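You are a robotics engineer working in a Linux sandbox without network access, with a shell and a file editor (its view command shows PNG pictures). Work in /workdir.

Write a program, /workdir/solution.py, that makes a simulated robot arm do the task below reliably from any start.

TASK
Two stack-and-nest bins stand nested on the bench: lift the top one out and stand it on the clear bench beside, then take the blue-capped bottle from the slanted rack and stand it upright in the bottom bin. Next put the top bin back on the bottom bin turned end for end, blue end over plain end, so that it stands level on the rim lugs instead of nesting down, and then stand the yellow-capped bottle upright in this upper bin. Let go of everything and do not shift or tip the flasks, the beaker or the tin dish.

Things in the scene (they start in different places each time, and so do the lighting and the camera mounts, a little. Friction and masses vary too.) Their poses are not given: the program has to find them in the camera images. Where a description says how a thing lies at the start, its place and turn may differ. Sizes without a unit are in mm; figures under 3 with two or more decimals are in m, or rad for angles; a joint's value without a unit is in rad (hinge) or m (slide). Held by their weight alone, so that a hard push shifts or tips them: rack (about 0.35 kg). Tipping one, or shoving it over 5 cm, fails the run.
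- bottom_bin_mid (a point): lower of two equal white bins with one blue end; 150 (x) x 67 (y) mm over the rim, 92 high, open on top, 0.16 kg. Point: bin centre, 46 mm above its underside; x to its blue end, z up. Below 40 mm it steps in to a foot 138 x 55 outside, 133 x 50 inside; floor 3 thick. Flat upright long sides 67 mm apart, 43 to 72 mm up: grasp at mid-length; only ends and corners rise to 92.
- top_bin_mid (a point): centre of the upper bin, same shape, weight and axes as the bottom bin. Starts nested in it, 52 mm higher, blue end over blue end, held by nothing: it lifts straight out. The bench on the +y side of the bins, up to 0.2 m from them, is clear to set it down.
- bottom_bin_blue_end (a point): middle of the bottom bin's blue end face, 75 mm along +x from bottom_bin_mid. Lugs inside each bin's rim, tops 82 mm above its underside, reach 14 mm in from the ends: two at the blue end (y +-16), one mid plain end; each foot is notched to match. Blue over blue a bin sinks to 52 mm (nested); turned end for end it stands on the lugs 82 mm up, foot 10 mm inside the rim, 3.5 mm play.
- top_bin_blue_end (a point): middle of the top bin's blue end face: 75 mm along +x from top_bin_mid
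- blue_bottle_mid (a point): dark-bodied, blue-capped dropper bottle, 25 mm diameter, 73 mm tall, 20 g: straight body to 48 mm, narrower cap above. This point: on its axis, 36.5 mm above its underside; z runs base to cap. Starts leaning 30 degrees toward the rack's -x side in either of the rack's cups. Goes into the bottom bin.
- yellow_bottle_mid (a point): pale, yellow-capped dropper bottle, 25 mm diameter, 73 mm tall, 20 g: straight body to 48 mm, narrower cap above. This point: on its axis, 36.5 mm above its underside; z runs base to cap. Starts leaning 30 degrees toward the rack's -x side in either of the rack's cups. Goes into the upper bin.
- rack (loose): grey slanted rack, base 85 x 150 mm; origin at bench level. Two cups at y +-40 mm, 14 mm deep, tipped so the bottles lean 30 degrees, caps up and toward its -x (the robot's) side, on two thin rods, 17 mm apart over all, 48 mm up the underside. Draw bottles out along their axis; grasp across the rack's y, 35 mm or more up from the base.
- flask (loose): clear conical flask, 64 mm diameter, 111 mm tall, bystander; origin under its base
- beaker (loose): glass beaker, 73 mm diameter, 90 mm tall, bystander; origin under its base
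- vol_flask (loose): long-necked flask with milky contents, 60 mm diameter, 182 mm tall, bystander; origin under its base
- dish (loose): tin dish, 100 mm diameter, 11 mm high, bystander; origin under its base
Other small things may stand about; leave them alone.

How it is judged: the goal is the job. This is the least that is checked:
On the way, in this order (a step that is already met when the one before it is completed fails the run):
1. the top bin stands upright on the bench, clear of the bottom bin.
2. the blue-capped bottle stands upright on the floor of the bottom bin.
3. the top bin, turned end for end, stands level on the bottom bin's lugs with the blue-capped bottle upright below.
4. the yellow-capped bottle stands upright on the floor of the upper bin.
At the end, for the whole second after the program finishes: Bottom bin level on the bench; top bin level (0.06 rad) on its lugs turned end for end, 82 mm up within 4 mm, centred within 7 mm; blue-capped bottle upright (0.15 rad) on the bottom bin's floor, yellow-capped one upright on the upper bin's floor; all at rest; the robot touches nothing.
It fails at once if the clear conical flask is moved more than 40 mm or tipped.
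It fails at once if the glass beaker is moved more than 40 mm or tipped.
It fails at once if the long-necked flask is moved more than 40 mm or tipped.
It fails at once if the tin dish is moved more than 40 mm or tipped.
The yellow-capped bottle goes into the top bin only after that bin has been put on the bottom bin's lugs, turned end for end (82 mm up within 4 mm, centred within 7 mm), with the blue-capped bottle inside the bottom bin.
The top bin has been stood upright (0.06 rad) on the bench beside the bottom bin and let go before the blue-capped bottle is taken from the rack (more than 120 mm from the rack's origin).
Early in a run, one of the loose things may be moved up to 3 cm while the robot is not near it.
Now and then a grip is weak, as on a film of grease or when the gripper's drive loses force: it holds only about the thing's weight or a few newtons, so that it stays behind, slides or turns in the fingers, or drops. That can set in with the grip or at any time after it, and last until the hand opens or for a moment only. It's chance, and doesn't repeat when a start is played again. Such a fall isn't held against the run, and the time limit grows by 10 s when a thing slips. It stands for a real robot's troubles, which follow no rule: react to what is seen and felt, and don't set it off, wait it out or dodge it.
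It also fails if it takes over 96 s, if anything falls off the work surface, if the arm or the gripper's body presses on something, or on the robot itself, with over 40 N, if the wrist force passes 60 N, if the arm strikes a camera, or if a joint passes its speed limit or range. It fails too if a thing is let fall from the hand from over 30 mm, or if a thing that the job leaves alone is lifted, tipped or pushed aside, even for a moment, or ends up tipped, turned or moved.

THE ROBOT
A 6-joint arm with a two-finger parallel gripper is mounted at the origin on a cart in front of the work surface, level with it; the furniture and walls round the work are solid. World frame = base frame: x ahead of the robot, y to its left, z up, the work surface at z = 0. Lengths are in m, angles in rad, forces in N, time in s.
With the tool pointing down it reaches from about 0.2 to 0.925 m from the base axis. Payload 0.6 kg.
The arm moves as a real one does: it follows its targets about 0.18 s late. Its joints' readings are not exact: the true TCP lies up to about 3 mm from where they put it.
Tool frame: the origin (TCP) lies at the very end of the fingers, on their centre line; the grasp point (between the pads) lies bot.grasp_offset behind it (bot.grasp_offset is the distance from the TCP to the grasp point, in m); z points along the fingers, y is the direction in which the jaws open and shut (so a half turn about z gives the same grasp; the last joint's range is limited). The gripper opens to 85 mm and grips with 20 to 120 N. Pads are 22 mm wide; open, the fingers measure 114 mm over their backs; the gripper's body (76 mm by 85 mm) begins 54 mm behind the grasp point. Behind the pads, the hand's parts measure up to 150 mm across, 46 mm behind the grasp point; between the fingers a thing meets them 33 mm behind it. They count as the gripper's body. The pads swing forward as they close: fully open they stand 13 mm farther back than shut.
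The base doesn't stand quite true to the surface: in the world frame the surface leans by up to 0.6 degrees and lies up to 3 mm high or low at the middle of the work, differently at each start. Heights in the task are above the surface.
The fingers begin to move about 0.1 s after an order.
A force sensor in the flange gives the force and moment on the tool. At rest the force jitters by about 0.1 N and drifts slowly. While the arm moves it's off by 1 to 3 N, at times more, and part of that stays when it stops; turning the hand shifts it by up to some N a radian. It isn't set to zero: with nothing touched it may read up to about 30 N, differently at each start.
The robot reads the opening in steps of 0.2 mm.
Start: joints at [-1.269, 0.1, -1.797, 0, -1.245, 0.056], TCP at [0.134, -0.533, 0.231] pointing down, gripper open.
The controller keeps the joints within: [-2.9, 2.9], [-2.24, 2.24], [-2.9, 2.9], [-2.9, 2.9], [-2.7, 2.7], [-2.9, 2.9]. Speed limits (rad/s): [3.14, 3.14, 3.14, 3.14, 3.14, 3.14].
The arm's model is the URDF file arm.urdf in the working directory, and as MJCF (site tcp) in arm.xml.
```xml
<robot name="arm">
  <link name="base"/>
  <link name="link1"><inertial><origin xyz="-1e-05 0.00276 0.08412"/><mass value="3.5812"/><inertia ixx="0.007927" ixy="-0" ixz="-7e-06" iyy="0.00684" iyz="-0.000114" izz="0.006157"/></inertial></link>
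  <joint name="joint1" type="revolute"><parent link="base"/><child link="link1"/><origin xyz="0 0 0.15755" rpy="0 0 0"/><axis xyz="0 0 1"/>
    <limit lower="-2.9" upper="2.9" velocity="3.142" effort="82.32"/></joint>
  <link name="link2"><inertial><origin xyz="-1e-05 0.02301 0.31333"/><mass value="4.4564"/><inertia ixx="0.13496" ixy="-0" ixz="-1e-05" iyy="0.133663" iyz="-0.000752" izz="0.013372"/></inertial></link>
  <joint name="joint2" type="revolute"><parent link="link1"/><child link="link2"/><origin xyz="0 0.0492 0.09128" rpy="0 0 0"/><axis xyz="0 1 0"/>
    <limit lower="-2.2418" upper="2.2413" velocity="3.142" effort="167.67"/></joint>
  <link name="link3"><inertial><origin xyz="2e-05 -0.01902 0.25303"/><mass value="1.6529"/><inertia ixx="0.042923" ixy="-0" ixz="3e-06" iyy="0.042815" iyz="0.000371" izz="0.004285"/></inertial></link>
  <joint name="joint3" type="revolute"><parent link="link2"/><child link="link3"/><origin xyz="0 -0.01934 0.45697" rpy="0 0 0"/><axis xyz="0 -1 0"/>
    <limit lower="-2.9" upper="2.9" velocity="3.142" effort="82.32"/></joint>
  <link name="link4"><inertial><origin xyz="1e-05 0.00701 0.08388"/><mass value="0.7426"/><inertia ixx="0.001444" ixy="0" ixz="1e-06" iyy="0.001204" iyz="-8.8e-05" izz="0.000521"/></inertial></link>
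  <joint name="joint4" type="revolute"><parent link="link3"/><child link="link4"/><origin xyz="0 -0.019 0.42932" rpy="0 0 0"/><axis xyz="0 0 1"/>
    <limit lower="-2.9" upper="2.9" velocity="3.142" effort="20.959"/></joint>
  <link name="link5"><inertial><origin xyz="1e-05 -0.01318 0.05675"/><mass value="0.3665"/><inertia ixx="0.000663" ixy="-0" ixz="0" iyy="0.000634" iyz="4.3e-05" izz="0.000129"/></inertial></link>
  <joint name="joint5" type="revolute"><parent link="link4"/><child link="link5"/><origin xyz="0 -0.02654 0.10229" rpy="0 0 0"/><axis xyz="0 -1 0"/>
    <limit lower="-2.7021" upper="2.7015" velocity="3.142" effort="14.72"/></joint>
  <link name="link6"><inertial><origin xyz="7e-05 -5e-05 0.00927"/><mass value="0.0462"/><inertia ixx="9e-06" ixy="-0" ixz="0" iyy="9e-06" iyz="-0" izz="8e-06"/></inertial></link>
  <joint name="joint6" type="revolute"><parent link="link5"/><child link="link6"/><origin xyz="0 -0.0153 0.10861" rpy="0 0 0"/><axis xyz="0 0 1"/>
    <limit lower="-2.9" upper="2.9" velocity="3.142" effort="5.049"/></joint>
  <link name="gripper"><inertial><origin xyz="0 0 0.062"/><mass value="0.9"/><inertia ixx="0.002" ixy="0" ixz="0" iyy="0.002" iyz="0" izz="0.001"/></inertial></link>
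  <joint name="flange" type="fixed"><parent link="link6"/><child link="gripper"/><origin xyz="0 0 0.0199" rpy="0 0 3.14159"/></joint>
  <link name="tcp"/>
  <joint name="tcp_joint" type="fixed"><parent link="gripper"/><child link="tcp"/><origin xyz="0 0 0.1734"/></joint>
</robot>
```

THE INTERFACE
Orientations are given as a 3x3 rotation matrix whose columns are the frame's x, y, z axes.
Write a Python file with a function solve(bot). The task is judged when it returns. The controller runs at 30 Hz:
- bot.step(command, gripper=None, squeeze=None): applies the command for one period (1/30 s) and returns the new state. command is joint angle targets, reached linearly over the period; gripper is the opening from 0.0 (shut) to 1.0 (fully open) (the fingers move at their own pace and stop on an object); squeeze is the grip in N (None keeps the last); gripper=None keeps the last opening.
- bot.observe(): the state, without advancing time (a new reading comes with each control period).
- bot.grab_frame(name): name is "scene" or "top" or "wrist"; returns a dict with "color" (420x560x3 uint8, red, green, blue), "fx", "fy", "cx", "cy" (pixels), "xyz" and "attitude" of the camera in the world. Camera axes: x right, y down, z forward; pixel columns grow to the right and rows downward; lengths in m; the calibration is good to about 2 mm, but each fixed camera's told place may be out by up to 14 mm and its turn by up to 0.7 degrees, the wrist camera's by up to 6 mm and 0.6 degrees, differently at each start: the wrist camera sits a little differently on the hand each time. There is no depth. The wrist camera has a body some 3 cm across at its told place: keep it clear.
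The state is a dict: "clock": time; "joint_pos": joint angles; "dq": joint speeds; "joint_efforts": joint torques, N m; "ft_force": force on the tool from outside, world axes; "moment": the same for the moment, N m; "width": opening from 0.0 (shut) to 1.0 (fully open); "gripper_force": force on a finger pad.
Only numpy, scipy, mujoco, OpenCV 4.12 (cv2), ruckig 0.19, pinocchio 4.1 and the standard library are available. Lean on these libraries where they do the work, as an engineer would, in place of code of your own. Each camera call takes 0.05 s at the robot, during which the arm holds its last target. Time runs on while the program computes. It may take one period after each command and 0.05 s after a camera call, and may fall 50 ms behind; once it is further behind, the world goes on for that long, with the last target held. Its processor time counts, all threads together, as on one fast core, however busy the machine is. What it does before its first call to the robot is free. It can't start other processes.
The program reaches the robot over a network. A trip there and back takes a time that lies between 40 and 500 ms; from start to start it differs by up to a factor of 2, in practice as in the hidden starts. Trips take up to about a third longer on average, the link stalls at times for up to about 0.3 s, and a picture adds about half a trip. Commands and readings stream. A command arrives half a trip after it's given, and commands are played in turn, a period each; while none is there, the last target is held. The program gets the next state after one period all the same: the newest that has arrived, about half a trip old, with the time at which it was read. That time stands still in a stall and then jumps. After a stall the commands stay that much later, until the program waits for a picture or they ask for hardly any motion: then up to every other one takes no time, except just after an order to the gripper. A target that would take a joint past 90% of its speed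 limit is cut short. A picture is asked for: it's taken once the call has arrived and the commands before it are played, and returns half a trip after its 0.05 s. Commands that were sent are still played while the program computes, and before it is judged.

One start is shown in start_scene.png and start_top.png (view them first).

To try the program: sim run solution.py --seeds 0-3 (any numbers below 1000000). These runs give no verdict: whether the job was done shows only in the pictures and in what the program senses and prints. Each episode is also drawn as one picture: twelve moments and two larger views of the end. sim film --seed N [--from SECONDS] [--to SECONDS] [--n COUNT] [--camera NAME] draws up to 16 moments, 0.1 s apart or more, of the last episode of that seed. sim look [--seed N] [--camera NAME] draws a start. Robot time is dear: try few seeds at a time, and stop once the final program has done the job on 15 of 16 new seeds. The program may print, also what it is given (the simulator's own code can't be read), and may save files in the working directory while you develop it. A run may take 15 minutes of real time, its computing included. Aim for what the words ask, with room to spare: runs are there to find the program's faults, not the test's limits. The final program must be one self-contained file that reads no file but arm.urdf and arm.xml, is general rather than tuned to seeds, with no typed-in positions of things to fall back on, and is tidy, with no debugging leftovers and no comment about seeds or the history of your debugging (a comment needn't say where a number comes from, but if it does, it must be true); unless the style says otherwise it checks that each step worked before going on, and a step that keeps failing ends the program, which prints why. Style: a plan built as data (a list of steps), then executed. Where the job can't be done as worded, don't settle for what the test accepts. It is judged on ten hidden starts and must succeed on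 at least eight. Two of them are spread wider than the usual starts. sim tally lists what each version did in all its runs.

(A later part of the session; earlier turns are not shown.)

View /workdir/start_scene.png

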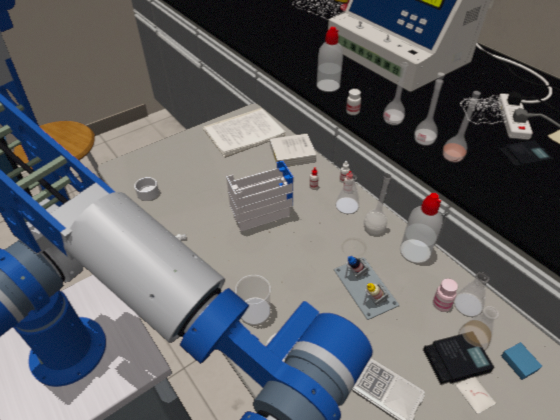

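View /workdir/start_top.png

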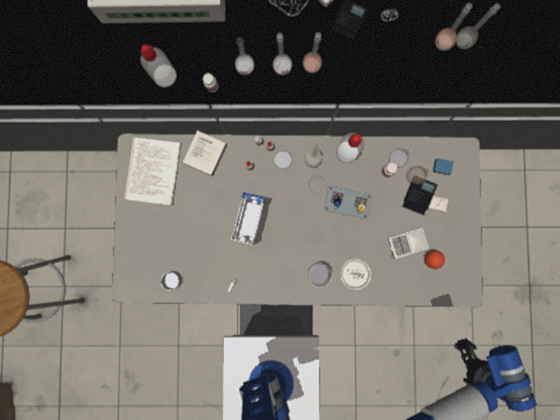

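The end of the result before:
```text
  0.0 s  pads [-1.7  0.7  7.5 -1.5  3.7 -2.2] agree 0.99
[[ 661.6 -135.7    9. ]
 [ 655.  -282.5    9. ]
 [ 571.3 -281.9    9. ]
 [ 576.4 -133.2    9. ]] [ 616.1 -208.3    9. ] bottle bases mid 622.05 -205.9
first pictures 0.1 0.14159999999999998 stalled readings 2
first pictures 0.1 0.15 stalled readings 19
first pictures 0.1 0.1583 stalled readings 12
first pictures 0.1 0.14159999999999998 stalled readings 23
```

```bash
cd /workdir; python3 - <<'EOF'
s=open('dev/v1.py').read()
head=s[:s.index("def rim_lines():")]
head=head.replace('''"""Unnest two bins, stand a bottle in each and stack them end for end."""
from dataclasses import dataclass
''','''"""Unnest two bins, stand a bottle in each and stack them end for end.

The overhead camera gives rough places. The wrist camera, calibrated on the fingers, gives
exact ones by fitting the bins' rims and the caps' outlines. Things are set down by feel.
The job is the list PLAN at the end of the file: each step has an action, a check, and a
recovery that is run before the action is tried again.
"""
from dataclasses import dataclass
from itertools import product
from typing import Callable
''')
a=head.index("# Bottles: origin"); b=head.index("class Setback")
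head=head[:a]+'''# Bottles: origin in the middle of the base, z to the cap.
BOTTLE_RADIUS = 12 * MM
CAP_PROFILE = ((48.7, 8.95), (57.7, 8.15), (71.5, 2.1), (73.0, 1.0))   # height, radius in mm
CAP_MID = 57 * MM
RACK_LEAN, RACK_SEAT, CUP_SPACING = 30 * DEG, 21 * MM, 80 * MM
RACK_SKEW = 6 * DEG         # the hand stands this much steeper, to keep its body above the beaker
BIN_SKEW = 12 * DEG         # the most that the hand may lean with its fingers in a bin

# Arm and gripper.
STROKE = 85.4 * MM
BOTTLE_OPENING = 46 * MM
SQUEEZE = 20.0
JOINT_RANGE = np.array([2.9, 2.24, 2.9, 2.9, 2.7, 2.9]) - 0.03
JOINT_SPEED = 2.4
WRIST_TURN = 155 * DEG
TRAVEL_HEIGHT = 0.22
ATTEMPTS = 4

# The hand with BOTTLE_OPENING as boxes, mirrored in y: low and high corners in mm.
HAND_BOXES = np.array([((-11, 12, 2), (11, 31, 12)), ((-14, 12, 12), (14, 39, 45)),
                       ((-20, 0, 45), (20, 62, 73)), ((-38, 0, 73), (38, 62, 175)),
                       ((-48, 0, 175), (48, 48, 300)), ((54, 0, 123), (94, 22, 163))]) * MM


'''+head[b:]
head=head.replace('''class Unreachable(Setback):
    """The arm cannot follow a path."""
''','''class Unreachable(Setback):
    """The arm cannot follow a path."""


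class Hopeless(Exception):
    """The scene is in a state that this program cannot put right."""
''')
head=head.replace('''def shift(x=0.0''','''def twists(x):
    m = np.tile(np.eye(4), (len(x), 1, 1))
    m[:, :3, :3], m[:, :3, 3] = Rotation.from_rotvec(x[:, 3:]).as_matrix(), x[:, :3]
    return m


def shift(x=0.0''')
head=head.replace('''def within_reach(point):''','''def apart(a, b):
    """The distance between two poses, seen from above."""
    return np.linalg.norm(a[:2, 3] - b[:2, 3])


def grid(*axes):
    return np.array(list(product(*axes)), float)


def within_reach(point):''')
head=head.replace("self.opening, self.squeeze = STROKE, 20.0","self.opening = STROKE").replace("squeeze=self.squeeze)","squeeze=SQUEEZE)")
a=head.index("    def feel("); b=head.index("# ------------------------------------------------------------------ vision")
head=head[:a]+'''    def feel(self, legs, limit, stop=None):
        """Move until the force changes by `limit`; True if it did, and the hand then stays there."""
        path, zero = self.plan(legs), self.force()
        loads, touched = [0.0], []

        def watch():
            loads.append(np.linalg.norm(self.state["ft_force"] - zero))
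            if min(loads[-2:]) > limit or loads[-1] > 2 * limit:
                touched.append(np.array(self.state["joint_pos"]))
            return bool(touched) or bool(stop and stop())

        if self.follow(path, watch):
            self.settle(0.002, watch)
        if touched:
            self.step(touched[0])
        return bool(touched)

    def open(self, opening):
        self.opening = opening
        for _ in range(45):
            self.step(self.target)
            if self.width > opening - 4 * MM:
                return

    def fingers_stopped(self, below=np.inf):
        """Wait until the fingers stand still at a width under `below`; that width."""
        seen = {}
        for _ in range(60):
            self.step(self.target)
            seen[self.state["clock"]] = self.width
            recent = list(seen.values())[-4:]
            if len(recent) == 4 and np.ptp(recent) < 0.5 * MM and self.width < below:
                break
        return self.width

    def close(self):
        self.opening = 0.0
        return self.fingers_stopped(below=self.width - 2 * MM)


'''+head[b:]
head=head.replace('''    def on_level(self, pixel, z):
        """The point at height z that is seen at a pixel."""
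        ray = self.camera[:3, :3] @ np.r_[(pixel - self.centre) / self.focal, 1]
''','''    def ray(self, pixel):
        return self.camera[:3, :3] @ np.r_[(pixel - self.centre) / self.focal, 1]

    def on_level(self, pixel, z):
        """The point at height z that is seen at a pixel."""
        ray = self.ray(pixel)
''')
a=head.index("    def fit(self, views, guess")
head=head[:a]+'''    def fit(self, views, guess, spread, sigma, pivot=np.eye(4), draws=600):
        """The best pose within `spread` of a guess, turning about `pivot`, and its agreement.

        Random poses are scored, the best are varied more finely, and those are refined with
        standard deviations `sigma` holding them to the guess.
        """
        rng = np.random.default_rng(0)
        x = rng.uniform(-1, 1, (draws, 6)) * spread
        for blur, keep in ((2.0, 12), (1.2, 5)):
            tries = guess @ pivot @ twists(x) @ inv(pivot)
            best = np.argsort(-self.scores(views[0], tries, blur))[:keep]
            x = np.repeat(x[best], draws // keep, axis=0)
            x += rng.normal(0, 0.13, x.shape) * spread
        rough = [self.refine(views[:1], m, guess, sigma, (4, 3, 2)) for m in (guess, *tries[best])]
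        return self.refine(views, max(rough, key=lambda r: r[1])[0], guess, sigma, (3, 2, 2))


'''
mid=s[s.index("def rim_lines():"):s.index("def spot_bins(")]
tail='''def spot_bins(view, height):
    """Rough poses, best first, of upright bins at a height, each hung on a blue patch."""
    scale = view.pixel_size(view.on_level(view.centre, height + BIN_HEIGHT))
    yaw, x, y = grid(np.arange(0, 360, 3) * DEG, (-71 * MM, -66 * MM), np.arange(-8, 9, 4) * MM).T
    around = twists(np.outer(yaw, (0, 0, 0, 0, 0, 1)))
    around[:, :3, 3] = around[:, :3, 0] * x[:, None] + around[:, :3, 1] * y[:, None]
    spotted = []
    for blob in view.blobs("blue", join=int(12 * MM / scale) + 6):
        anchor = view.on_level(blob.mean(0), height + BLUE_END[2, 3])
        if 0.028 < np.ptp(blob, axis=0).max() * scale < 0.13 and within_reach(anchor):
            tries = shift(*anchor[:2], height) @ around
            scores = RIM.scores(view, tries, max(0.6, 1.3 * MM / scale))
            spotted.append((scores.max(), tries[scores.argmax()]))
    return [m for _, m in sorted(spotted, key=lambda s: -s[0])]


def fit_bin(view, guess):
    """A bin that stands about as guessed: its pose and the share of its rim that is seen there."""
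    spread = np.r_[6 * MM, 6 * MM, 8 * MM, 0, 0, 3.5 * DEG]
    return RIM.fit([view], guess, spread, np.r_[[0.02] * 3, 1.5 * DEG, 2 * DEG, 0.2], shift(z=BIN_HEIGHT))


def fit_crooked_bin(view, guess):
    """As fit_bin, when little more than the place of the blue end is known."""
    spread = np.r_[7 * MM, 7 * MM, 18 * MM, 22 * DEG, 22 * DEG, 12 * DEG]
    return RIM.fit([view], guess, spread, np.r_[[0.1] * 3, [0.5] * 3], BLUE_END, draws=2400)


def cap_of(bottle):
    return apply(bottle, (0, 0, CAP_MID))


def with_cap_at(bottle, point):
    return shift(*(point - cap_of(bottle))) @ bottle


def leaning(cap, yaw, lean):
    """A bottle that leans to the -x side of a heading."""
    return with_cap_at(pose(yaw=yaw, pitch=-lean), cap)


def cap_sized(view, blob, point):
    scale = view.pixel_size(point)
    return 100 < len(blob) * (scale / MM) ** 2 < 600 and np.ptp(blob, axis=0).max() * scale < 0.04


def cap_blob(view, colour, point, within):
    """The cap-sized patch nearest to a point, or None."""
    def distance(blob):
        return np.linalg.norm(blob.mean(0) - view.project(point)) * view.pixel_size(point)

    blobs = [b for b in view.blobs(colour, join=2) if cap_sized(view, b, point) and distance(b) < within]
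    return min(blobs, key=distance, default=None)


def fit_bottle(sightings, guess, sigma, pivot=CAP_MID):
    """Match the cap's outline to (view, patch) pairs; the pose and the misfit in pixels."""
    free = np.flatnonzero(sigma)
    about, back = guess @ shift(z=pivot), shift(z=-pivot)
    targets = []
    for view, blob in sightings:
        extent = blob @ DIRECTIONS.T
        whole = view.shows(blob[extent.argmax(0)], 1)
        targets.append((view, inv(view.camera), DIRECTIONS[whole].T, extent.max(0)[whole] + 0.3))

    def moved(x):
        full = np.zeros(6)
        full[free] = x * np.take(sigma, free)
        return about @ twist(full) @ back

    def misfit(x):
        m = moved(x)
        return np.concatenate([(view.pixels(apply(to_camera @ m, CAP)) @ directions).max(0) - extent
                               for view, to_camera, directions, extent in targets])

    x = least_squares(lambda x: np.r_[misfit(x), 1.5 * x], np.zeros(len(free)),
                      loss="soft_l1", max_nfev=15).x
    return moved(x), np.abs(misfit(x)).mean()


def triangulate(sightings):
    """The point nearest to the rays through two patches, and by how much they miss each other."""
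    origins = [view.camera[:3, 3] for view, _ in sightings]
    rays = [view.ray(blob.mean(0)) for view, blob in sightings]
    depths = np.linalg.lstsq(np.c_[rays[0], -rays[1]], origins[1] - origins[0], rcond=None)[0]
    a, b = (origin + depth * ray for origin, depth, ray in zip(origins, depths, rays))
    return (a + b) / 2, np.linalg.norm(a - b)


def fit_loose_bottle(sightings, cap):
    """A bottle that may point anywhere. Unless it stands, its red label must show behind the cap."""
    view = sightings[0][0]
    red = view.mask("red").astype(np.float32)
    fits = []
    for yaw, lean in [(0, 0), *product(range(0, 360, 90), [40]), *product(range(0, 360, 45), [90])]:
        m, misfit = fit_bottle(sightings, leaning(cap, yaw * DEG, lean * DEG), np.r_[[5 * MM] * 3, 0.3, 0.3, 0])
        labelled = sample(red, view.project(apply(m, LABEL))[None]).mean() > 0.08
        if labelled or lean_of(m) < 50 * DEG:
            fits.append((m, misfit))
    return min(fits, key=lambda f: f[1], default=(None, np.inf))


# --------------------------------------------------------------- free space

class Clutter:
    """How unlike bare bench each place looks from overhead; shadows count for little."""

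    def __init__(self, view):
        self.view, self.offset = view, np.zeros(3)
        area = grid(np.linspace(0.3, 0.65, 30), np.linspace(-0.4, 0.4, 60), [0])
        bench = np.median(sample(view.rgb, view.project(area)[None])[0], axis=0)
        ratio = cv2.GaussianBlur(view.rgb, (0, 0), 0.8) / bench
        light = ratio.mean(2)
        tint = np.ptp(ratio, axis=2) / (light + 0.3)
        outline = cv2.morphologyEx(light, cv2.MORPH_GRADIENT, np.ones((3, 3), np.uint8))
        self.map = np.maximum.reduce([np.clip(6 * (light - 1.1), 0, 1), np.clip(12 * (tint - 0.07), 0, 1),
                                      np.clip(2 * (0.92 - light), 0, 0.15), light < 0.25,
                                      np.clip(10 * (outline - 0.05), 0, 0.5)])

    def under(self, points):
        on_bench = (points - self.offset) * (1, 1, 0)
        return sample(self.map, self.view.project(on_bench)[None]).mean()


def patch(length, width):
    """Points on a centred rectangle."""
    return grid(np.linspace(-0.5, 0.5, 25) * length, np.linspace(-0.5, 0.5, 15) * width, [0])


def bin_walls():
    along, across = np.linspace(-74, 74, 20), np.linspace(-32, 32, 9)
    return np.vstack([grid(along, (-32, 32), (43, 57, 72)), grid((-74, 74), across, (43, 67, 92)),
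                      grid(along[1:-1], (-26, 26), (5, 22, 40)), grid((-68, 68), across[1:-1], (5, 22, 40)),
                      grid((-64, -55, 55, 64), (-32, 32), [92]), grid((-62, 62), across[2:-2], [82])]) * MM


BIN_WALLS = bin_walls()
RACK_PLATE = patch(0.085, 0.15) + (-0.006, 0, -0.013)       # from midway between the bottles' bases
CUP = grid((-18, 0, 18), (-18, 0, 18), np.linspace(-5, 70, 8)) * MM     # from a seated bottle's base
HAND_CORNERS = np.vstack([grid(*box.T) * (1, side, 1) for box in HAND_BOXES for side in (1, -1)])
HAND_FILL = np.vstack([grid(*np.linspace(*box, 4).T) * (1, side, 1) for box in HAND_BOXES for side in (1, -1)])


def hand_clearance(hand, obstacles):
    """The distance from the hand's boxes to the nearest of some points."""
    points = apply(inv(hand), obstacles)
    points[:, 1] = np.abs(points[:, 1])
    return np.maximum(HAND_BOXES[:, :1] - points, points - HAND_BOXES[:, 1:]).max(2).min()


def bin_gap(a, b):
    """The clear distance between two upright bins, seen from above."""
    def one_way(m):
        corners = apply(m, grid((-1, 1), (-1, 1), [0]) * BIN_HALF)[:, :2]
        return (np.maximum(corners.min(0), -corners.max(0)) - BIN_HALF[:2]).max()

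    return max(one_way(inv(a) @ b), one_way(inv(b) @ a))


def over_bin(point, m):
    return (np.abs(apply(inv(m), point)[:2]) < BIN_HALF[:2]).all()


def parking_place(bottom, clutter):
    """Where on the +y side to stand the top bin, already turned about end for end."""
    footprint, options = np.vstack([patch(BIN_LENGTH + d, BIN_WIDTH + d) for d in (0.03, 0.07)]), []
    for x, y in grid(np.arange(-0.08, 0.061, 0.01), np.arange(0.12, 0.161, 0.01)):
        place = shift(*(bottom[:3, 3] + (x, y, 0)))
        place = place @ pose(yaw=min(np.pi, azimuth(place) + WRIST_TURN))
        crowding = max(0.0, 0.045 - bin_gap(place, bottom))
        cost = clutter.under(apply(place, footprint)) + 5 * crowding + 0.3 * np.hypot(x, y - 0.14)
        options.append((cost, place))
    return min(options, key=lambda o: o[0])[1]


def bottle_grip(skew, height=36 * MM, depth=11 * MM):
    """The hand in a bottle's frame: turned by `skew` about a point of the axis, `depth` up the pads."""
    return pose((0, 0, height), pitch=skew) @ shift(z=-depth)


# --------------------------------------------------------------------- job

@dataclass
class Load:
    """What the fingers hold: its pose in the hand, its width, and places where it could stand."""
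    held: np.ndarray
    width: float
    places: list


class Job:
    """What is known of the scene, and the actions, checks and recoveries that the plan is made of."""

    def __init__(self, bot):
        self.bot, self.arm = bot, Arm(bot)
        frame = bot.grab_frame("wrist")
        self.mount = self.told_mount = inv(self.arm.hand) @ frame_of(frame["xyz"], frame["attitude"])
        self.first_view = View(frame, self.told_mount)
        self.bins, self.bottles, self.seats = {}, {}, {}
        self.clutter = self.load = None

    def log(self, text):
        print(f"{self.arm.state['clock']:5.1f} s  {text}")

    def look(self):
        self.arm.settle(0.012)
        frame = self.bot.grab_frame("wrist")
        hand = frame_of(frame["xyz"], frame["attitude"]) @ inv(self.told_mount)
        return View(frame, hand @ self.mount)

    def hand_in(self, view):
        return view.camera @ inv(self.mount)

    @staticmethod
    def route(start, goal, height=TRAVEL_HEIGHT):
        """Up, across at a safe height, and down."""
        height = max(height, goal[2, 3])
        return [Leg(at_height(start, max(height, start[2, 3])), blend=0.03),
                Leg(at_height(goal, height), blend=0.05), Leg(goal)]

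    def travel(self, goal):
        self.arm.move(*self.route(self.arm.hand, goal))

    def look_from(self, viewpoint):
        self.travel(viewpoint)
        return self.look()

    # ---- finding the scene

    def survey(self):
        frame = self.bot.grab_frame("top")
        view = View(frame, frame_of(frame["xyz"], frame["attitude"]))
        bins = spot_bins(view, NESTED)
        if not bins:
            raise Setback("no bins in the overhead picture")
        self.bins["top"], self.clutter = bins[0], Clutter(view)
        height = RACK_SEAT + CAP_MID * np.cos(RACK_LEAN)
        blue, yellow = ([view.on_level(b.mean(0), height) for b in view.blobs(colour) if len(b) < 70]
                        for colour in ("blue", "yellow"))
        pairs = [(abs(np.linalg.norm(b - y) - CUP_SPACING), b, y) for b, y in product(blue, yellow)
                 if within_reach(b)]
        error, *caps = min(pairs, key=lambda p: p[0], default=(np.inf,))
        if error > 0.015:
            raise Setback("no pair of bottles in the overhead picture")
        self.note_rack(*caps)

    def note_rack(self, blue, yellow):
        across = blue - yellow
        yaw = np.arctan2(-across[0], across[1])
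        if np.cos(yaw - np.arctan2(blue[1], blue[0])) < 0:
            yaw += np.pi
        self.seats = {"blue": leaning(blue, yaw, RACK_LEAN), "yellow": leaning(yellow, yaw, RACK_LEAN)}
        self.bottles = dict(self.seats)

    def inspect_bins(self):
        rough = self.bins["top"]
        view = self.look_from(self.bin_viewpoint(rough, 0.0) @ shift(z=0.025))
        self.calibrate(view)
        top, agree = self.find_bin(view, rough)
        if agree > 0.7:
            self.bins["top"] = top
        else:
            self.observe_bin("top", 0.0)
        self.clutter.offset = self.bins["top"][:3, 3] - rough[:3, 3]
        self.bins["bottom"] = shift(z=-NESTED) @ self.bins["top"]

    def calibrate(self, view):
        """Find where the wrist camera really sits, from the open fingers in its pictures."""
        hand, view.camera = self.hand_in(view), self.told_mount
        error, agree = PADS.fit([view, self.first_view], np.eye(4), np.r_[[8 * MM] * 3, 0, 0, 0],
                                np.r_[[5 * MM] * 3, [0.3 * DEG] * 3], draws=1200)
        if agree < 0.6:
            raise Setback("the fingers were not recognised in the wrist pictures")
        self.mount = inv(error) @ self.told_mount
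        view.camera = hand @ self.mount

    def bench_level(self, point):
        """The bench's height, interpolated between the bottom bin and the rack."""
        near, far = self.bins["bottom"][:3, 3], self.seats["blue"][:3, 3] - RACK_SEAT * UP
        line = (far - near)[:2]
        return near[2] + (far[2] - near[2]) * np.clip((point - near)[:2] @ line / (line @ line), 0, 1)

    def obstacles(self):
        blue, yellow = self.seats.values()
        rack = pose((blue[:3, 3] + yellow[:3, 3]) / 2, yaw_of(blue))
        return np.vstack([apply(rack, RACK_PLATE), apply(blue, CUP), apply(yellow, CUP),
                          *(apply(m, BIN_WALLS) for m in self.bins.values())])

    # ---- holding things

    def grasp(self, thing, grip, size, places):
        """Come down the fingers' axis to `grip` on a thing, and close."""
        arm, goal = self.arm, thing @ grip
        if arm.feel([Leg(goal @ shift(z=0.05), 0.3, blend=3 * MM), Leg(goal, 0.12)], 9.0):
            short = (inv(goal) @ arm.hand)[2, 3]
            arm.move(Leg(arm.hand @ shift(z=1.5 * MM), 0.05))
            if short > 5 * MM:
                raise Setback("the fingers met something on the way in")
        width = arm.close()
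        if abs(width - size) > 3 * MM:
            raise Setback(f"the fingers closed to {width / MM:.0f} mm, not {size / MM:.0f} mm")
        if self.grip_weak():
            raise Setback("the grip is weak")
        self.load = Load(inv(arm.fk(arm.state["joint_pos"])) @ thing, width, places)

    def grip_weak(self):
        return self.arm.state["gripper_force"] < SQUEEZE / 2

    def slipped(self):
        return abs(self.arm.width - self.load.width) > 3 * MM

    def carry(self, *legs):
        if not self.arm.move(*legs, stop=self.slipped):
            raise Setback("it slipped from the fingers")

    def lower(self, goal):
        """Bring the load down to a little above where it will stand."""
        self.arm.settle(0.02, self.slipped)
        self.arm.feel([Leg(goal, 0.2, accel=1.0)], 8.0, self.slipped)
        if self.slipped():
            raise Setback("it slipped from the fingers")

    def set_down(self, place, opening, slack=4 * MM):
        """Lower the load until it is felt to stand at `place`, and let go."""
        arm, goal = self.arm, place @ inv(self.load.held)
        for _ in range(2):
            level = at_height(goal, max(arm.hand[2, 3], goal[2, 3] + slack))
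            arm.feel([Leg(level, 0.05, accel=0.8),
                      Leg(shift(z=slack) @ goal, 0.12, blend=1 * MM, accel=0.6),
                      Leg(shift(z=-slack) @ goal, 0.012)], 4.5, self.slipped)
            if self.slipped():
                raise Setback("it slipped from the fingers")
            gap = arm.hand[2, 3] - goal[2, 3]
            if gap < slack + 2 * MM:
                self.load = None
                arm.open(opening)
                return
            self.carry(Leg(shift(z=4 * MM) @ arm.hand, 0.05))
            arm.settle()
        self.load.places = self.load.places[:1]
        raise Setback(f"it met something {gap / MM:.0f} mm above its place")

    def still_holding(self):
        if self.load is None or self.arm.fingers_stopped() < 2 * MM:
            self.load = None
            return False
        self.load.width = self.arm.width
        return True

    def put_down_blind(self, floor, opening):
        """Lower a load of unknown pose until it touches or the fingers are at `floor`, and let go."""
        self.arm.settle()
        self.arm.feel([Leg(at_height(self.arm.hand, floor), 0.04)], 4.5, self.slipped)
        self.load = None
        self.arm.open(opening)

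    def withdraw(self, opening):
        """Open the empty hand and draw it back along the fingers."""
        if self.arm.width < 2 * MM:
            self.arm.move(Leg(self.arm.hand @ shift(z=0.04), 0.2))
        self.arm.open(opening)
        if self.arm.hand[2, 3] < TRAVEL_HEIGHT:
            self.arm.move(Leg(self.arm.hand @ shift(z=0.055), 0.25))

    # ---- bins

    @staticmethod
    def bin_viewpoint(m, turn):
        rim = apply(m, (0, 0, BIN_HEIGHT))
        return pose(rim + 0.1 * UP, yaw_of(m) + turn) @ shift(x=-0.005)

    @staticmethod
    def bin_turn(m):
        """Of the two grasps across a bin, the one that turns the wrist less."""
        return 0.0 if abs(wrist_turn(m)) < np.pi / 2 else np.pi

    @staticmethod
    def find_bin(view, guess):
        best = fit_bin(view, guess)
        if best[1] < 0.75:
            near = [m for m in spot_bins(view, guess[2, 3]) if apart(m, guess) < 0.07]
            best = max([best] + [fit_bin(view, m) for m in near], key=lambda f: f[1])
        return best

    def observe_bin(self, name, turn):
        """Measure a bin from above, from a second place too if the first picture is poor."""
        guess, results = self.bins[name], []
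        for offset in (shift(), shift(-0.01, 0.025, 0.06)):
            view = self.look_from(self.bin_viewpoint(guess, turn) @ offset)
            results.append((*self.find_bin(view, guess), view))
            if results[-1][1] > 0.68:
                break
        m, agree, view = max(results, key=lambda r: r[1])
        if agree < 0.55:
            raise Setback(f"the {name} bin is not where it should be")
        self.bins[name] = m
        return view

    def bin_in_hand(self):
        """Update the held bin's pose; how it has shifted is "kept", "moved" or "unseen"."""
        view = self.look()
        hand, pivot = self.hand_in(view), shift(z=0.057)
        expected = hand @ self.load.held
        sigma = np.r_[0.03, 0.5 * MM, 0.03, 0.3 * DEG, 0.3, 0.3 * DEG]
        m, agree = RIM.fit([view], expected, np.r_[3 * MM, 0, 4 * MM, 0, 2 * DEG, 0], sigma, pivot, 240)
        if agree < 0.55:
            wide = RIM.fit([view], expected @ shift(z=-0.012), np.r_[0.012, 0, 0.016, 0, 20 * DEG, 0],
                           sigma, pivot, 2400)
            if wide[1] > agree + 0.08:
                m, agree = wide
        if agree < 0.4:
            return "unseen"
        change = untwist(inv(expected @ pivot) @ m @ pivot)
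        if np.linalg.norm(change[:3]) < 2.5 * MM and np.linalg.norm(change[3:]) < 2.5 * DEG:
            return "kept"
        self.load.held = inv(hand) @ m
        return "moved"

    def move_bin(self, turn, place, hover):
        """Take the top bin over the bottom one's rim to `place`, checking it in the hand at both ends."""
        arm, top = self.arm, self.bins["top"]
        arm.opening = STROKE
        grip = pose((0, 0, BIN_GRIP), turn)
        arm.move(Leg(top @ shift(z=0.06) @ grip, 0.4))
        arm.settle(0.012)
        self.grasp(top, grip, BIN_WIDTH, [top, place])

        goal = place @ inv(self.load.held)
        clear = max(self.bins["bottom"][2, 3] + BIN_HEIGHT + 0.018, top[2, 3] + 0.025) + BIN_GRIP
        rise = (clear - arm.hand[2, 3]) / top[2, 2]
        self.carry(Leg(arm.hand @ shift(z=rise), 0.2, accel=1.0))
        if self.bin_in_hand() != "kept" or self.grip_weak():
            raise Setback("the bin slid in the fingers")
        above = at_height(goal, clear)
        legs = [Leg(above, 0.4, accel=1.2)]
        if abs(wrist_turn(above) - wrist_turn(arm.hand)) > np.pi / 2:
            legs.insert(0, Leg(pose(above[:3, 3], yaw_of(arm.hand)), 0.4, blend=0.05, accel=1.2))
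        self.carry(*legs)
        if clear > goal[2, 3] + hover:
            self.lower(shift(z=hover) @ goal)
        if self.bin_in_hand() == "unseen":
            raise Setback("the bin is not seen in the fingers")
        self.set_down(place, STROKE)
        self.bins["top"] = place

    def parked(self):
        top, bottom = self.bins["top"], self.bins["bottom"]
        return (lean_of(top) < 0.05 and abs(top[2, 3] - bottom[2, 3]) < 8 * MM
                and bin_gap(top, bottom) > 0.025 and abs(wrist_turn(top @ HALF_TURN)) < WRIST_TURN)

    def stack_error(self):
        return untwist(inv(self.bins["bottom"] @ shift(z=STACKED) @ HALF_TURN) @ self.bins["top"])

    def stacked(self):
        error = self.stack_error()
        return (np.hypot(*error[:2]) < 6.5 * MM and abs(error[2]) < 3.5 * MM
                and np.hypot(*error[3:5]) < 0.05 and abs(error[5]) < 0.08)

    def park_bin(self):
        if not self.parked():
            place = parking_place(self.bins["bottom"], self.clutter)
            self.move_bin(self.bin_turn(self.bins["top"]), place, hover=0.025)

    def check_parked(self):
        top = self.bins["top"]
        self.observe_bin("top", min((0.0, np.pi), key=lambda t: abs(wrap(yaw_of(top) + t - yaw_of(self.arm.hand)))))
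        self.observe_bin("bottom", self.bin_turn(self.bins["bottom"]))
        if not self.parked():
            raise Setback("the top bin does not stand clear on the bench")

    def stack_bin(self):
        if self.stacked():
            return
        if not self.parked():
            self.park_bin()
            self.check_parked()
        self.arm.opening = STROKE
        view = self.observe_bin("bottom", self.bin_turn(self.bins["bottom"]))
        if not self.seen_standing("blue", "bottom", view):
            self.search_bottle("blue")
            if not self.standing_in("blue", "bottom"):
                raise Hopeless("the blue bottle no longer stands in the bottom bin")
        place = self.bins["bottom"] @ shift(z=STACKED) @ HALF_TURN
        turn = self.bin_turn(place)
        self.observe_bin("top", turn)
        self.move_bin(turn, place, hover=0.03)

    def check_stacked(self):
        self.observe_bin("top", self.bin_turn(self.bins["top"]))
        error = self.stack_error()
        self.log(f"top bin {(STACKED + error[2]) / MM:.1f} mm up, {np.hypot(*error[:2]) / MM:.1f} mm "
                 f"off centre, {np.hypot(*error[3:5]):.3f} rad off level")
        if not self.stacked():
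            raise Setback("the top bin does not stand level on the lugs")

    def recover_bin(self):
        """Stand a bin that is still held on the nearest of its places, then find where the bin is."""
        arm = self.arm
        if self.still_holding():
            place = min(self.load.places, key=lambda m: apart(m, arm.hand))
            floor = self.bins["bottom"][2, 3] + BIN_GRIP
            try:
                if self.bin_in_hand() == "unseen":
                    raise Setback("the bin is not seen in the fingers")
                goal = place @ inv(self.load.held)
                if apart(goal, arm.hand) > 0.03:
                    self.carry(*self.route(arm.hand, shift(z=0.03) @ goal, floor + BIN_HEIGHT + 0.045))
                self.set_down(place, STROKE)
            except Setback as why:
                self.log(why)
                if self.still_holding():
                    self.put_down_blind(floor, STROKE)
        self.withdraw(STROKE)
        self.search_bin()

    def search_bin(self):
        bottom = self.bins["bottom"]
        middle = (self.arm.hand[:3, 3] + bottom[:3, 3]) / 2
        for offset in ((0, 0), (0, 0.1), (-0.08, 0), (0.06, -0.05)):
            view = self.look_from(pose((*(middle[:2] + offset), 0.27), yaw_of(bottom)))
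            guesses = [m for height in (0, NESTED, STACKED) for m in spot_bins(view, bottom[2, 3] + height)]
            for fit in (fit_bin, fit_crooked_bin):
                others = [(m, agree) for m, agree in (fit(view, m) for m in guesses)
                          if agree > 0.6 and not self.is_bottom(m)]
                if others:
                    self.bins["top"] = max(others, key=lambda f: f[1])[0]
                    self.observe_crooked_bin()
                    return
        raise Hopeless("the top bin is not seen standing anywhere; it may lie on its side")

    def observe_crooked_bin(self):
        """Measure the top bin from straight above its own rim, and the bottom one if that lies open."""
        top = self.bins["top"]
        self.travel(top @ pose((0, 0, BIN_HEIGHT + 0.1), self.bin_turn(top)))
        view = self.look()
        top, agree = fit_bin(view, top)
        if agree < 0.55:
            raise Setback("the top bin is not clearly seen")
        self.bins["top"] = top
        self.log(f"top bin found {apart(top, self.bins['bottom']) / MM:.0f} mm from the bottom one, "
                 f"{(top[2, 3] - self.bins['bottom'][2, 3]) / MM:.0f} mm up, leaning {lean_of(top):.2f} rad")

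    def is_bottom(self, m):
        error = untwist(inv(self.bins["bottom"]) @ m)
        return np.hypot(*error[:2]) < 0.04 and abs(error[2]) < 0.015 and np.linalg.norm(error[3:]) < 0.5

    # ---- bottles

    def sight_cap(self, colour, view, within):
        blob = cap_blob(view, colour, cap_of(self.bottles[colour]), within)
        if blob is None:
            raise Setback(f"the {colour} cap is not where it should be")
        return view, blob

    def in_rack(self, colour):
        return self.bottles[colour] is self.seats[colour]

    def standing_in(self, colour, name):
        bottle, m = self.bottles[colour], self.bins[name]
        return (lean_of(bottle) < 0.12 and over_bin(bottle[:3, 3], m)
                and abs(bottle[2, 3] - m[2, 3] - BIN_FLOOR) < 8 * MM)

    def seen_standing(self, colour, name, view):
        """Whether the cap looks as it must if the bottle still stands where it was put."""
        put = self.bottles[colour]
        blob = cap_blob(view, colour, cap_of(put), 0.02)
        if blob is None or not self.standing_in(colour, name):
            return False
        seen, misfit = fit_bottle([(view, blob)], put, np.r_[0.01, 0.01, 2 * MM, 1 * DEG, 1 * DEG, 0])
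        return misfit < 1.2 and apart(seen, put) < 6 * MM

    def bottle_in_hand(self, colour):
        """Update the held bottle's pose; how it has shifted is "kept", "moved" or "unseen"."""
        view = self.look()
        hand, pivot = self.hand_in(view), shift(z=0.036)
        expected = hand @ self.load.held
        blob = cap_blob(view, colour, cap_of(expected), 0.045)
        if blob is None:
            return "unseen"
        m, misfit = fit_bottle([(view, blob)], expected, (1.5 * MM, 0, 1.5 * MM, 0, 1 * DEG, 0), pivot[2, 3])
        change = untwist(inv(expected @ pivot) @ m @ pivot)
        if misfit < 1.3 and np.linalg.norm(change[:3]) < 3.5 * MM and abs(change[4]) < 3 * DEG:
            return "kept"
        starts = [expected @ pivot @ pose(pitch=turn * DEG) @ inv(pivot) for turn in (-20, 0, 20, 45)]
        m, misfit = min((fit_bottle([(view, blob)], start, (5 * MM, 0, 0.015, 0, 0.3, 0), pivot[2, 3])
                         for start in starts), key=lambda f: f[1])
        if misfit > 1.5:
            return "unseen"
        self.load.held = inv(hand) @ m
        return "moved"

    def pick_bottle(self, colour, grip):
        """Measure a bottle from above and from before the grasp, take it and draw it clear."""
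        arm, racked = self.arm, self.in_rack(colour)
        arm.opening = BOTTLE_OPENING
        bottle = self.bottles[colour]
        cap = cap_of(bottle)
        height = cap[2] + 0.09 if racked else TRAVEL_HEIGHT
        view = self.look_from(pose((*cap[:2], height), yaw_of(bottle @ grip)) @ shift(x=-0.02))
        first = self.sight_cap(colour, view, 0.06 if racked else 0.03)
        bottle = with_cap_at(bottle, view.on_level(first[1].mean(0), cap[2]))
        if racked and colour == "blue":
            other = self.sight_cap("yellow", view, 0.06)[1]
            self.note_rack(cap_of(bottle), view.on_level(other.mean(0), cap[2]))
            bottle = self.seats[colour]
        self.bottles[colour] = bottle
        before = bottle @ grip @ shift(z=0.065)
        arm.move(*([Leg(before, 0.4)] if racked else self.route(arm.hand, before)))
        second = self.sight_cap(colour, self.look(), 0.03)
        bottle, misfit = fit_bottle([first, second], bottle, np.r_[[0.01] * 3, 0.7 * DEG, 0.7 * DEG, 0])
        if misfit > 1.8:
            raise Setback(f"the {colour} bottle does not lie as expected")
        self.bottles[colour] = bottle
        if racked:
            self.seats[colour] = bottle
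        self.grasp(bottle, grip, 2 * BOTTLE_RADIUS, [])
        out = bottle[:3, 2] if lean_of(bottle) < 60 * DEG else UP
        self.carry(Leg(shift(*(0.035 * out)) @ arm.hand, 0.15, accel=1.0))

    def place_in_bin(self, name):
        """Where the held bottle is to stand: jaws along the bin, and away from where the hand leans."""
        lean = np.arcsin(inv(self.load.held)[0, 2])
        places = [self.bins[name] @ pose((0, 0, BIN_FLOOR), turn) @ shift(x=-0.024 * lean)
                  for turn in (np.pi / 2, -np.pi / 2)]
        return min(places, key=lambda m: abs(wrist_turn(m) - wrist_turn(self.arm.hand)))

    def fits_bin(self):
        return lean_of(self.load.held) < BIN_SKEW

    def load_bottle(self, colour, name):
        if self.standing_in(colour, name):
            return
        self.pick_bottle(colour, bottle_grip(RACK_SKEW) if self.in_rack(colour) else self.choose_grip(colour))
        if not self.fits_bin():
            self.stand_on_bench(colour)
            self.pick_bottle(colour, self.choose_grip(colour))
        if self.bottle_in_hand(colour) != "kept" or self.grip_weak():
            raise Setback("the bottle slid in the fingers")

        arm, place = self.arm, self.place_in_bin(name)
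        goal = place @ inv(self.load.held)
        clear = max(0.125, self.bins[name][2, 3] + BIN_HEIGHT + 0.02) + goal[2, 3] - place[2, 3]
        self.carry(Leg(at_height(arm.hand, clear), 0.4, blend=0.03), Leg(at_height(goal, clear), 0.5, accel=1.2))
        self.lower(shift(z=0.025) @ goal)
        if self.bottle_in_hand(colour) == "unseen" or not self.fits_bin():
            raise Setback("the bottle turned in the fingers")
        self.set_down(place, BOTTLE_OPENING)
        self.bottles[colour] = place
        arm.move(Leg(arm.hand @ shift(z=0.055), 0.2))

    def check_loaded(self, colour, name):
        m = self.bins[name]
        turn = min((np.pi / 2, -np.pi / 2), key=lambda t: abs(wrap(yaw_of(m) + t - yaw_of(self.arm.hand))))
        if not self.seen_standing(colour, name, self.observe_bin(name, turn)):
            self.search_bottle(colour)
            if not self.standing_in(colour, name):
                raise Setback(f"the {colour} bottle does not stand in the {name} bin")

    def recover_bottle(self, colour, name):
        """Stand a bottle that is still held in the bin or on the bench, then find where the bottle is."""
        arm = self.arm
        if self.still_holding():
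            seen = self.bottle_in_hand(colour) != "unseen"
            try:
                if seen and self.fits_bin() and over_bin(arm.hand[:3, 3], self.bins[name]):
                    place = self.place_in_bin(name)
                    self.set_down(place, BOTTLE_OPENING, slack=6 * MM)
                    self.bottles[colour] = place
                    self.withdraw(BOTTLE_OPENING)
                else:
                    self.stand_on_bench(colour, seen)
            except Setback as why:
                self.log(why)
                if self.still_holding():
                    self.put_down_blind(self.bench_level(arm.hand[:3, 3]) + 0.012, BOTTLE_OPENING)
                self.withdraw(BOTTLE_OPENING)
        else:
            self.withdraw(BOTTLE_OPENING)
        self.search_bottle(colour)

    def search_bottle(self, colour):
        """Look for a bottle, first under the hand and then about the bench."""
        rack, bins = self.seats[colour][:2, 3], self.bins["bottom"][:2, 3]
        middle = (rack + bins) / 2
        for spot in (self.arm.hand[:2, 3], middle, bins, rack, middle - (0.13, 0), middle + (0.1, 0)):
            views = [self.look_from(shift(*spot, 0.27) @ shift(y=side)) for side in (0.045, -0.045)]
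            bottle = self.recognise_bottle(colour, views)
            if bottle is not None:
                break
        else:
            raise Hopeless(f"the {colour} bottle is nowhere to be seen")
        cap, lean, seat = cap_of(bottle), lean_of(bottle), self.seats[colour]
        self.log(f"{colour} bottle found with its cap at {np.round(cap, 3)}, leaning {lean:.2f} rad")
        if np.linalg.norm(cap - cap_of(seat)) < 8 * MM:
            self.bottles[colour] = seat
            return
        floors = [self.bench_level(cap)] + [m[2, 3] + BIN_FLOOR for m in self.bins.values() if over_bin(cap, m)]
        if lean < 15 * DEG and min(abs(cap[2] - CAP_MID - floor) for floor in floors) < 8 * MM:
            lean = 0.0
        elif lean > 70 * DEG and cap[2] - floors[0] < 0.02:
            lean = 90 * DEG
        self.bottles[colour] = leaning(cap, np.arctan2(-bottle[1, 2], -bottle[0, 2]), lean)

    def recognise_bottle(self, colour, views):
        fits = []
        for blobs in product(*(view.blobs(colour, join=2, least=40) for view in views)):
            sightings = list(zip(views, blobs))
            cap, miss = triangulate(sightings)
            on_blue_end = colour == "blue" and any(
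                (np.abs(apply(inv(m), cap) - (0.07, 0, 0.07)) < (0.016, 0.038, 0.03)).all()
                for m in self.bins.values())
            if (miss < 5 * MM and -0.005 < cap[2] < 0.2 and not on_blue_end
                    and all(cap_sized(view, blob, cap) and view.shows(blob, 1).all() for view, blob in sightings)):
                m, misfit = fit_loose_bottle(sightings, cap)
                if misfit < 1.2 and m[2, 3] > self.bench_level(cap) - 0.012:
                    fits.append((m, misfit))
        return min(fits, key=lambda f: f[1], default=(None,))[0]

    def hand_cost(self, hand, obstacles):
        """How risky it is to bring the hand to a pose: infinite if it would hit something known."""
        room = min(hand_clearance(hand @ shift(z=back), obstacles) for back in (0, 0.03, 0.065))
        if room < 2 * MM or apply(hand, HAND_CORNERS)[:, 2].min() < self.bench_level(hand[:3, 3]):
            return np.inf
        parts = apply(hand, HAND_FILL)
        low = parts[parts[:, 2] < 0.13]
        clutter = self.clutter.under(low) * len(low) / len(parts) if len(low) else 0.0
        return 10 * clutter + 30 * max(0.0, 0.015 - room) + 0.05 * abs(wrist_turn(hand))

    def reachable(self, hand):
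        """Whether the arm can come from upright above to a pose, and back."""
        above = pose((*hand[:2, 3], TRAVEL_HEIGHT), yaw_of(hand))
        try:
            q = np.array([azimuth(above), 0.1, -1.8, 0, -1.25, -wrist_turn(above)])
            before = hand @ shift(z=0.065)
            q = self.arm.plan(self.route(above, before) + [Leg(hand)], self.arm.ik(above, q))[-1]
            self.arm.plan(self.route(hand, above), q)
        except Unreachable:
            return False
        return True

    def best_of(self, options, what):
        """Of (cost, hand, result) options, the result of the cheapest one that the arm can reach."""
        for cost, hand, result in sorted(options, key=lambda o: o[0]):
            if np.isfinite(cost) and self.reachable(hand):
                return result
        raise Hopeless(f"there is no room to {what}")

    def choose_grip(self, colour):
        """A grasp with room for the hand, for a bottle that is not in the rack."""
        bottle, obstacles = self.bottles[colour], self.obstacles()
        lean, options = lean_of(bottle), []
        if lean < 3 * DEG:
            choices = [(turn, 0.0) for turn in np.arange(0, 360, 15) * DEG]
        else:
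            tilts = [t for t in np.arange(0, 56, 5) * DEG if -0.1 < lean - t < 62 * DEG]
            choices = list(product((0.0, np.pi), lean - np.array(tilts)))
        for turn, skew in choices:
            height = 28 * MM if skew > 25 * DEG else 36 * MM
            point, tilt = apply(bottle, (0, 0, height)), lean - skew
            room = point[2] - self.bench_level(point) - 2 * MM - 11 * MM * np.sin(abs(tilt))
            grip = bottle_grip(skew, height, np.clip(room / np.cos(tilt), 2 * MM, 11 * MM))
            turned = bottle @ pose(yaw=turn)
            grip = inv(pose(yaw=turn)) @ grip @ pose(yaw=turn)
            cost = self.hand_cost(turned @ grip, obstacles) + 0.3 * abs(skew - lean / 2)
            options.append((cost, turned @ grip, (turned, grip)))
        self.bottles[colour], grip = self.best_of(options, f"grasp the {colour} bottle where it lies")
        return grip

    def stand_on_bench(self, colour, pose_known=True):
        """Stand the held bottle on free bench, so that it can be taken again from above."""
        arm, obstacles = self.arm, self.obstacles()
        spots = []
        for x, y in grid(np.arange(0.36, 0.63, 0.03), np.arange(-0.2, 0.36, 0.03)):
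            spot = shift(x, y, self.bench_level(np.array([x, y, 0])))
            if np.linalg.norm(obstacles[:, :2] - (x, y), axis=1).min() > 0.05:
                spots.append((self.clutter.under(apply(spot, AROUND_BOTTLE)) + 0.15 * apart(spot, arm.hand), spot))
        options = []
        for cost, spot in sorted(spots, key=lambda s: s[0])[:8]:
            for yaw in np.arange(0, 360, 30) * DEG:
                place = spot @ pose(yaw=yaw)
                hand = place @ inv(self.load.held)
                options.append((5 * cost + self.hand_cost(hand, obstacles), hand, place))
        place = self.best_of(options, f"stand the {colour} bottle on the bench")
        goal = place @ inv(self.load.held)
        height = max(m[2, 3] for m in self.bins.values()) + BIN_HEIGHT + 0.07
        self.carry(*self.route(arm.hand, shift(z=0.035) @ goal, height))
        if pose_known:
            arm.settle()
            self.set_down(place, BOTTLE_OPENING, slack=7 * MM)
        else:
            self.put_down_blind(place[2, 3] + 0.012, BOTTLE_OPENING)
        self.bottles[colour] = place
        self.withdraw(BOTTLE_OPENING)

    def check_all(self):
        if not (self.stacked() and self.standing_in("blue", "bottom") and self.standing_in("yellow", "top")):
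            raise Hopeless("the finished stack is not as it should be")


# -------------------------------------------------------------------- plan

@dataclass
class Step:
    name: str
    action: Callable
    check: Callable | None = None       # None where the action checks its own result
    recover: Callable | None = None
    args: tuple = ()


PLAN = [
    Step("survey the bench", Job.survey),
    Step("inspect the nested bins", Job.inspect_bins),
    Step("stand the top bin aside", Job.park_bin, Job.check_parked, Job.recover_bin),
    Step("stand the blue bottle in the bottom bin",
         Job.load_bottle, Job.check_loaded, Job.recover_bottle, ("blue", "bottom")),
    Step("stack the top bin end for end", Job.stack_bin, Job.check_stacked, Job.recover_bin),
    Step("stand the yellow bottle in the top bin",
         Job.load_bottle, Job.check_loaded, Job.recover_bottle, ("yellow", "top")),
    Step("confirm the finished stack", Job.check_all),
]


def perform(job, step):
    for attempt in range(ATTEMPTS):
        try:
            for part in (step.recover if attempt else None, step.action, step.check):
                if part:
                    part(job, *step.args)
            return
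        except Setback as why:
            job.log(f"setback in '{step.name}': {why}")
    raise Hopeless(f"it failed {ATTEMPTS} times")


def solve(bot):
    job = Job(bot)
    for step in PLAN:
        try:
            perform(job, step)
        except Hopeless as why:
            job.log(f"giving up at '{step.name}': {why}")
            return
        job.log(f"done: {step.name}")
'''
mid=mid.replace('''RIM, PADS = Edges(rim_lines()), Edges(pad_lines())
''','''RIM, PADS = Edges(rim_lines()), Edges(pad_lines())
BLUE_END = shift(68 * MM, 0, 88 * MM)       # the middle of a bin's blue parts, seen from above
ANGLES = np.linspace(0, 2 * np.pi, 24, endpoint=False)
DIRECTIONS = np.c_[np.cos(ANGLES), np.sin(ANGLES)]
CAP = np.concatenate([np.c_[r * DIRECTIONS, np.full(len(ANGLES), h)] for h, r in CAP_PROFILE]) * MM
LABEL = grid((-7, 0, 7), (-7, 0, 7), np.arange(4, 32, 2)) * MM
''')
tail=tail.replace("BIN_WALLS = bin_walls()\n","BIN_WALLS = bin_walls()\nAROUND_BOTTLE = patch(0.14, 0.14)\n")
open('solution.py','w').write(head+mid+tail)
EOF
python3 -c "import solution"; wc -l solution.py; grep -n "class Clutter\|def patch" solution.py
```

```text
1341 solution.py
601:class Clutter:
621:def patch(length, width):
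```

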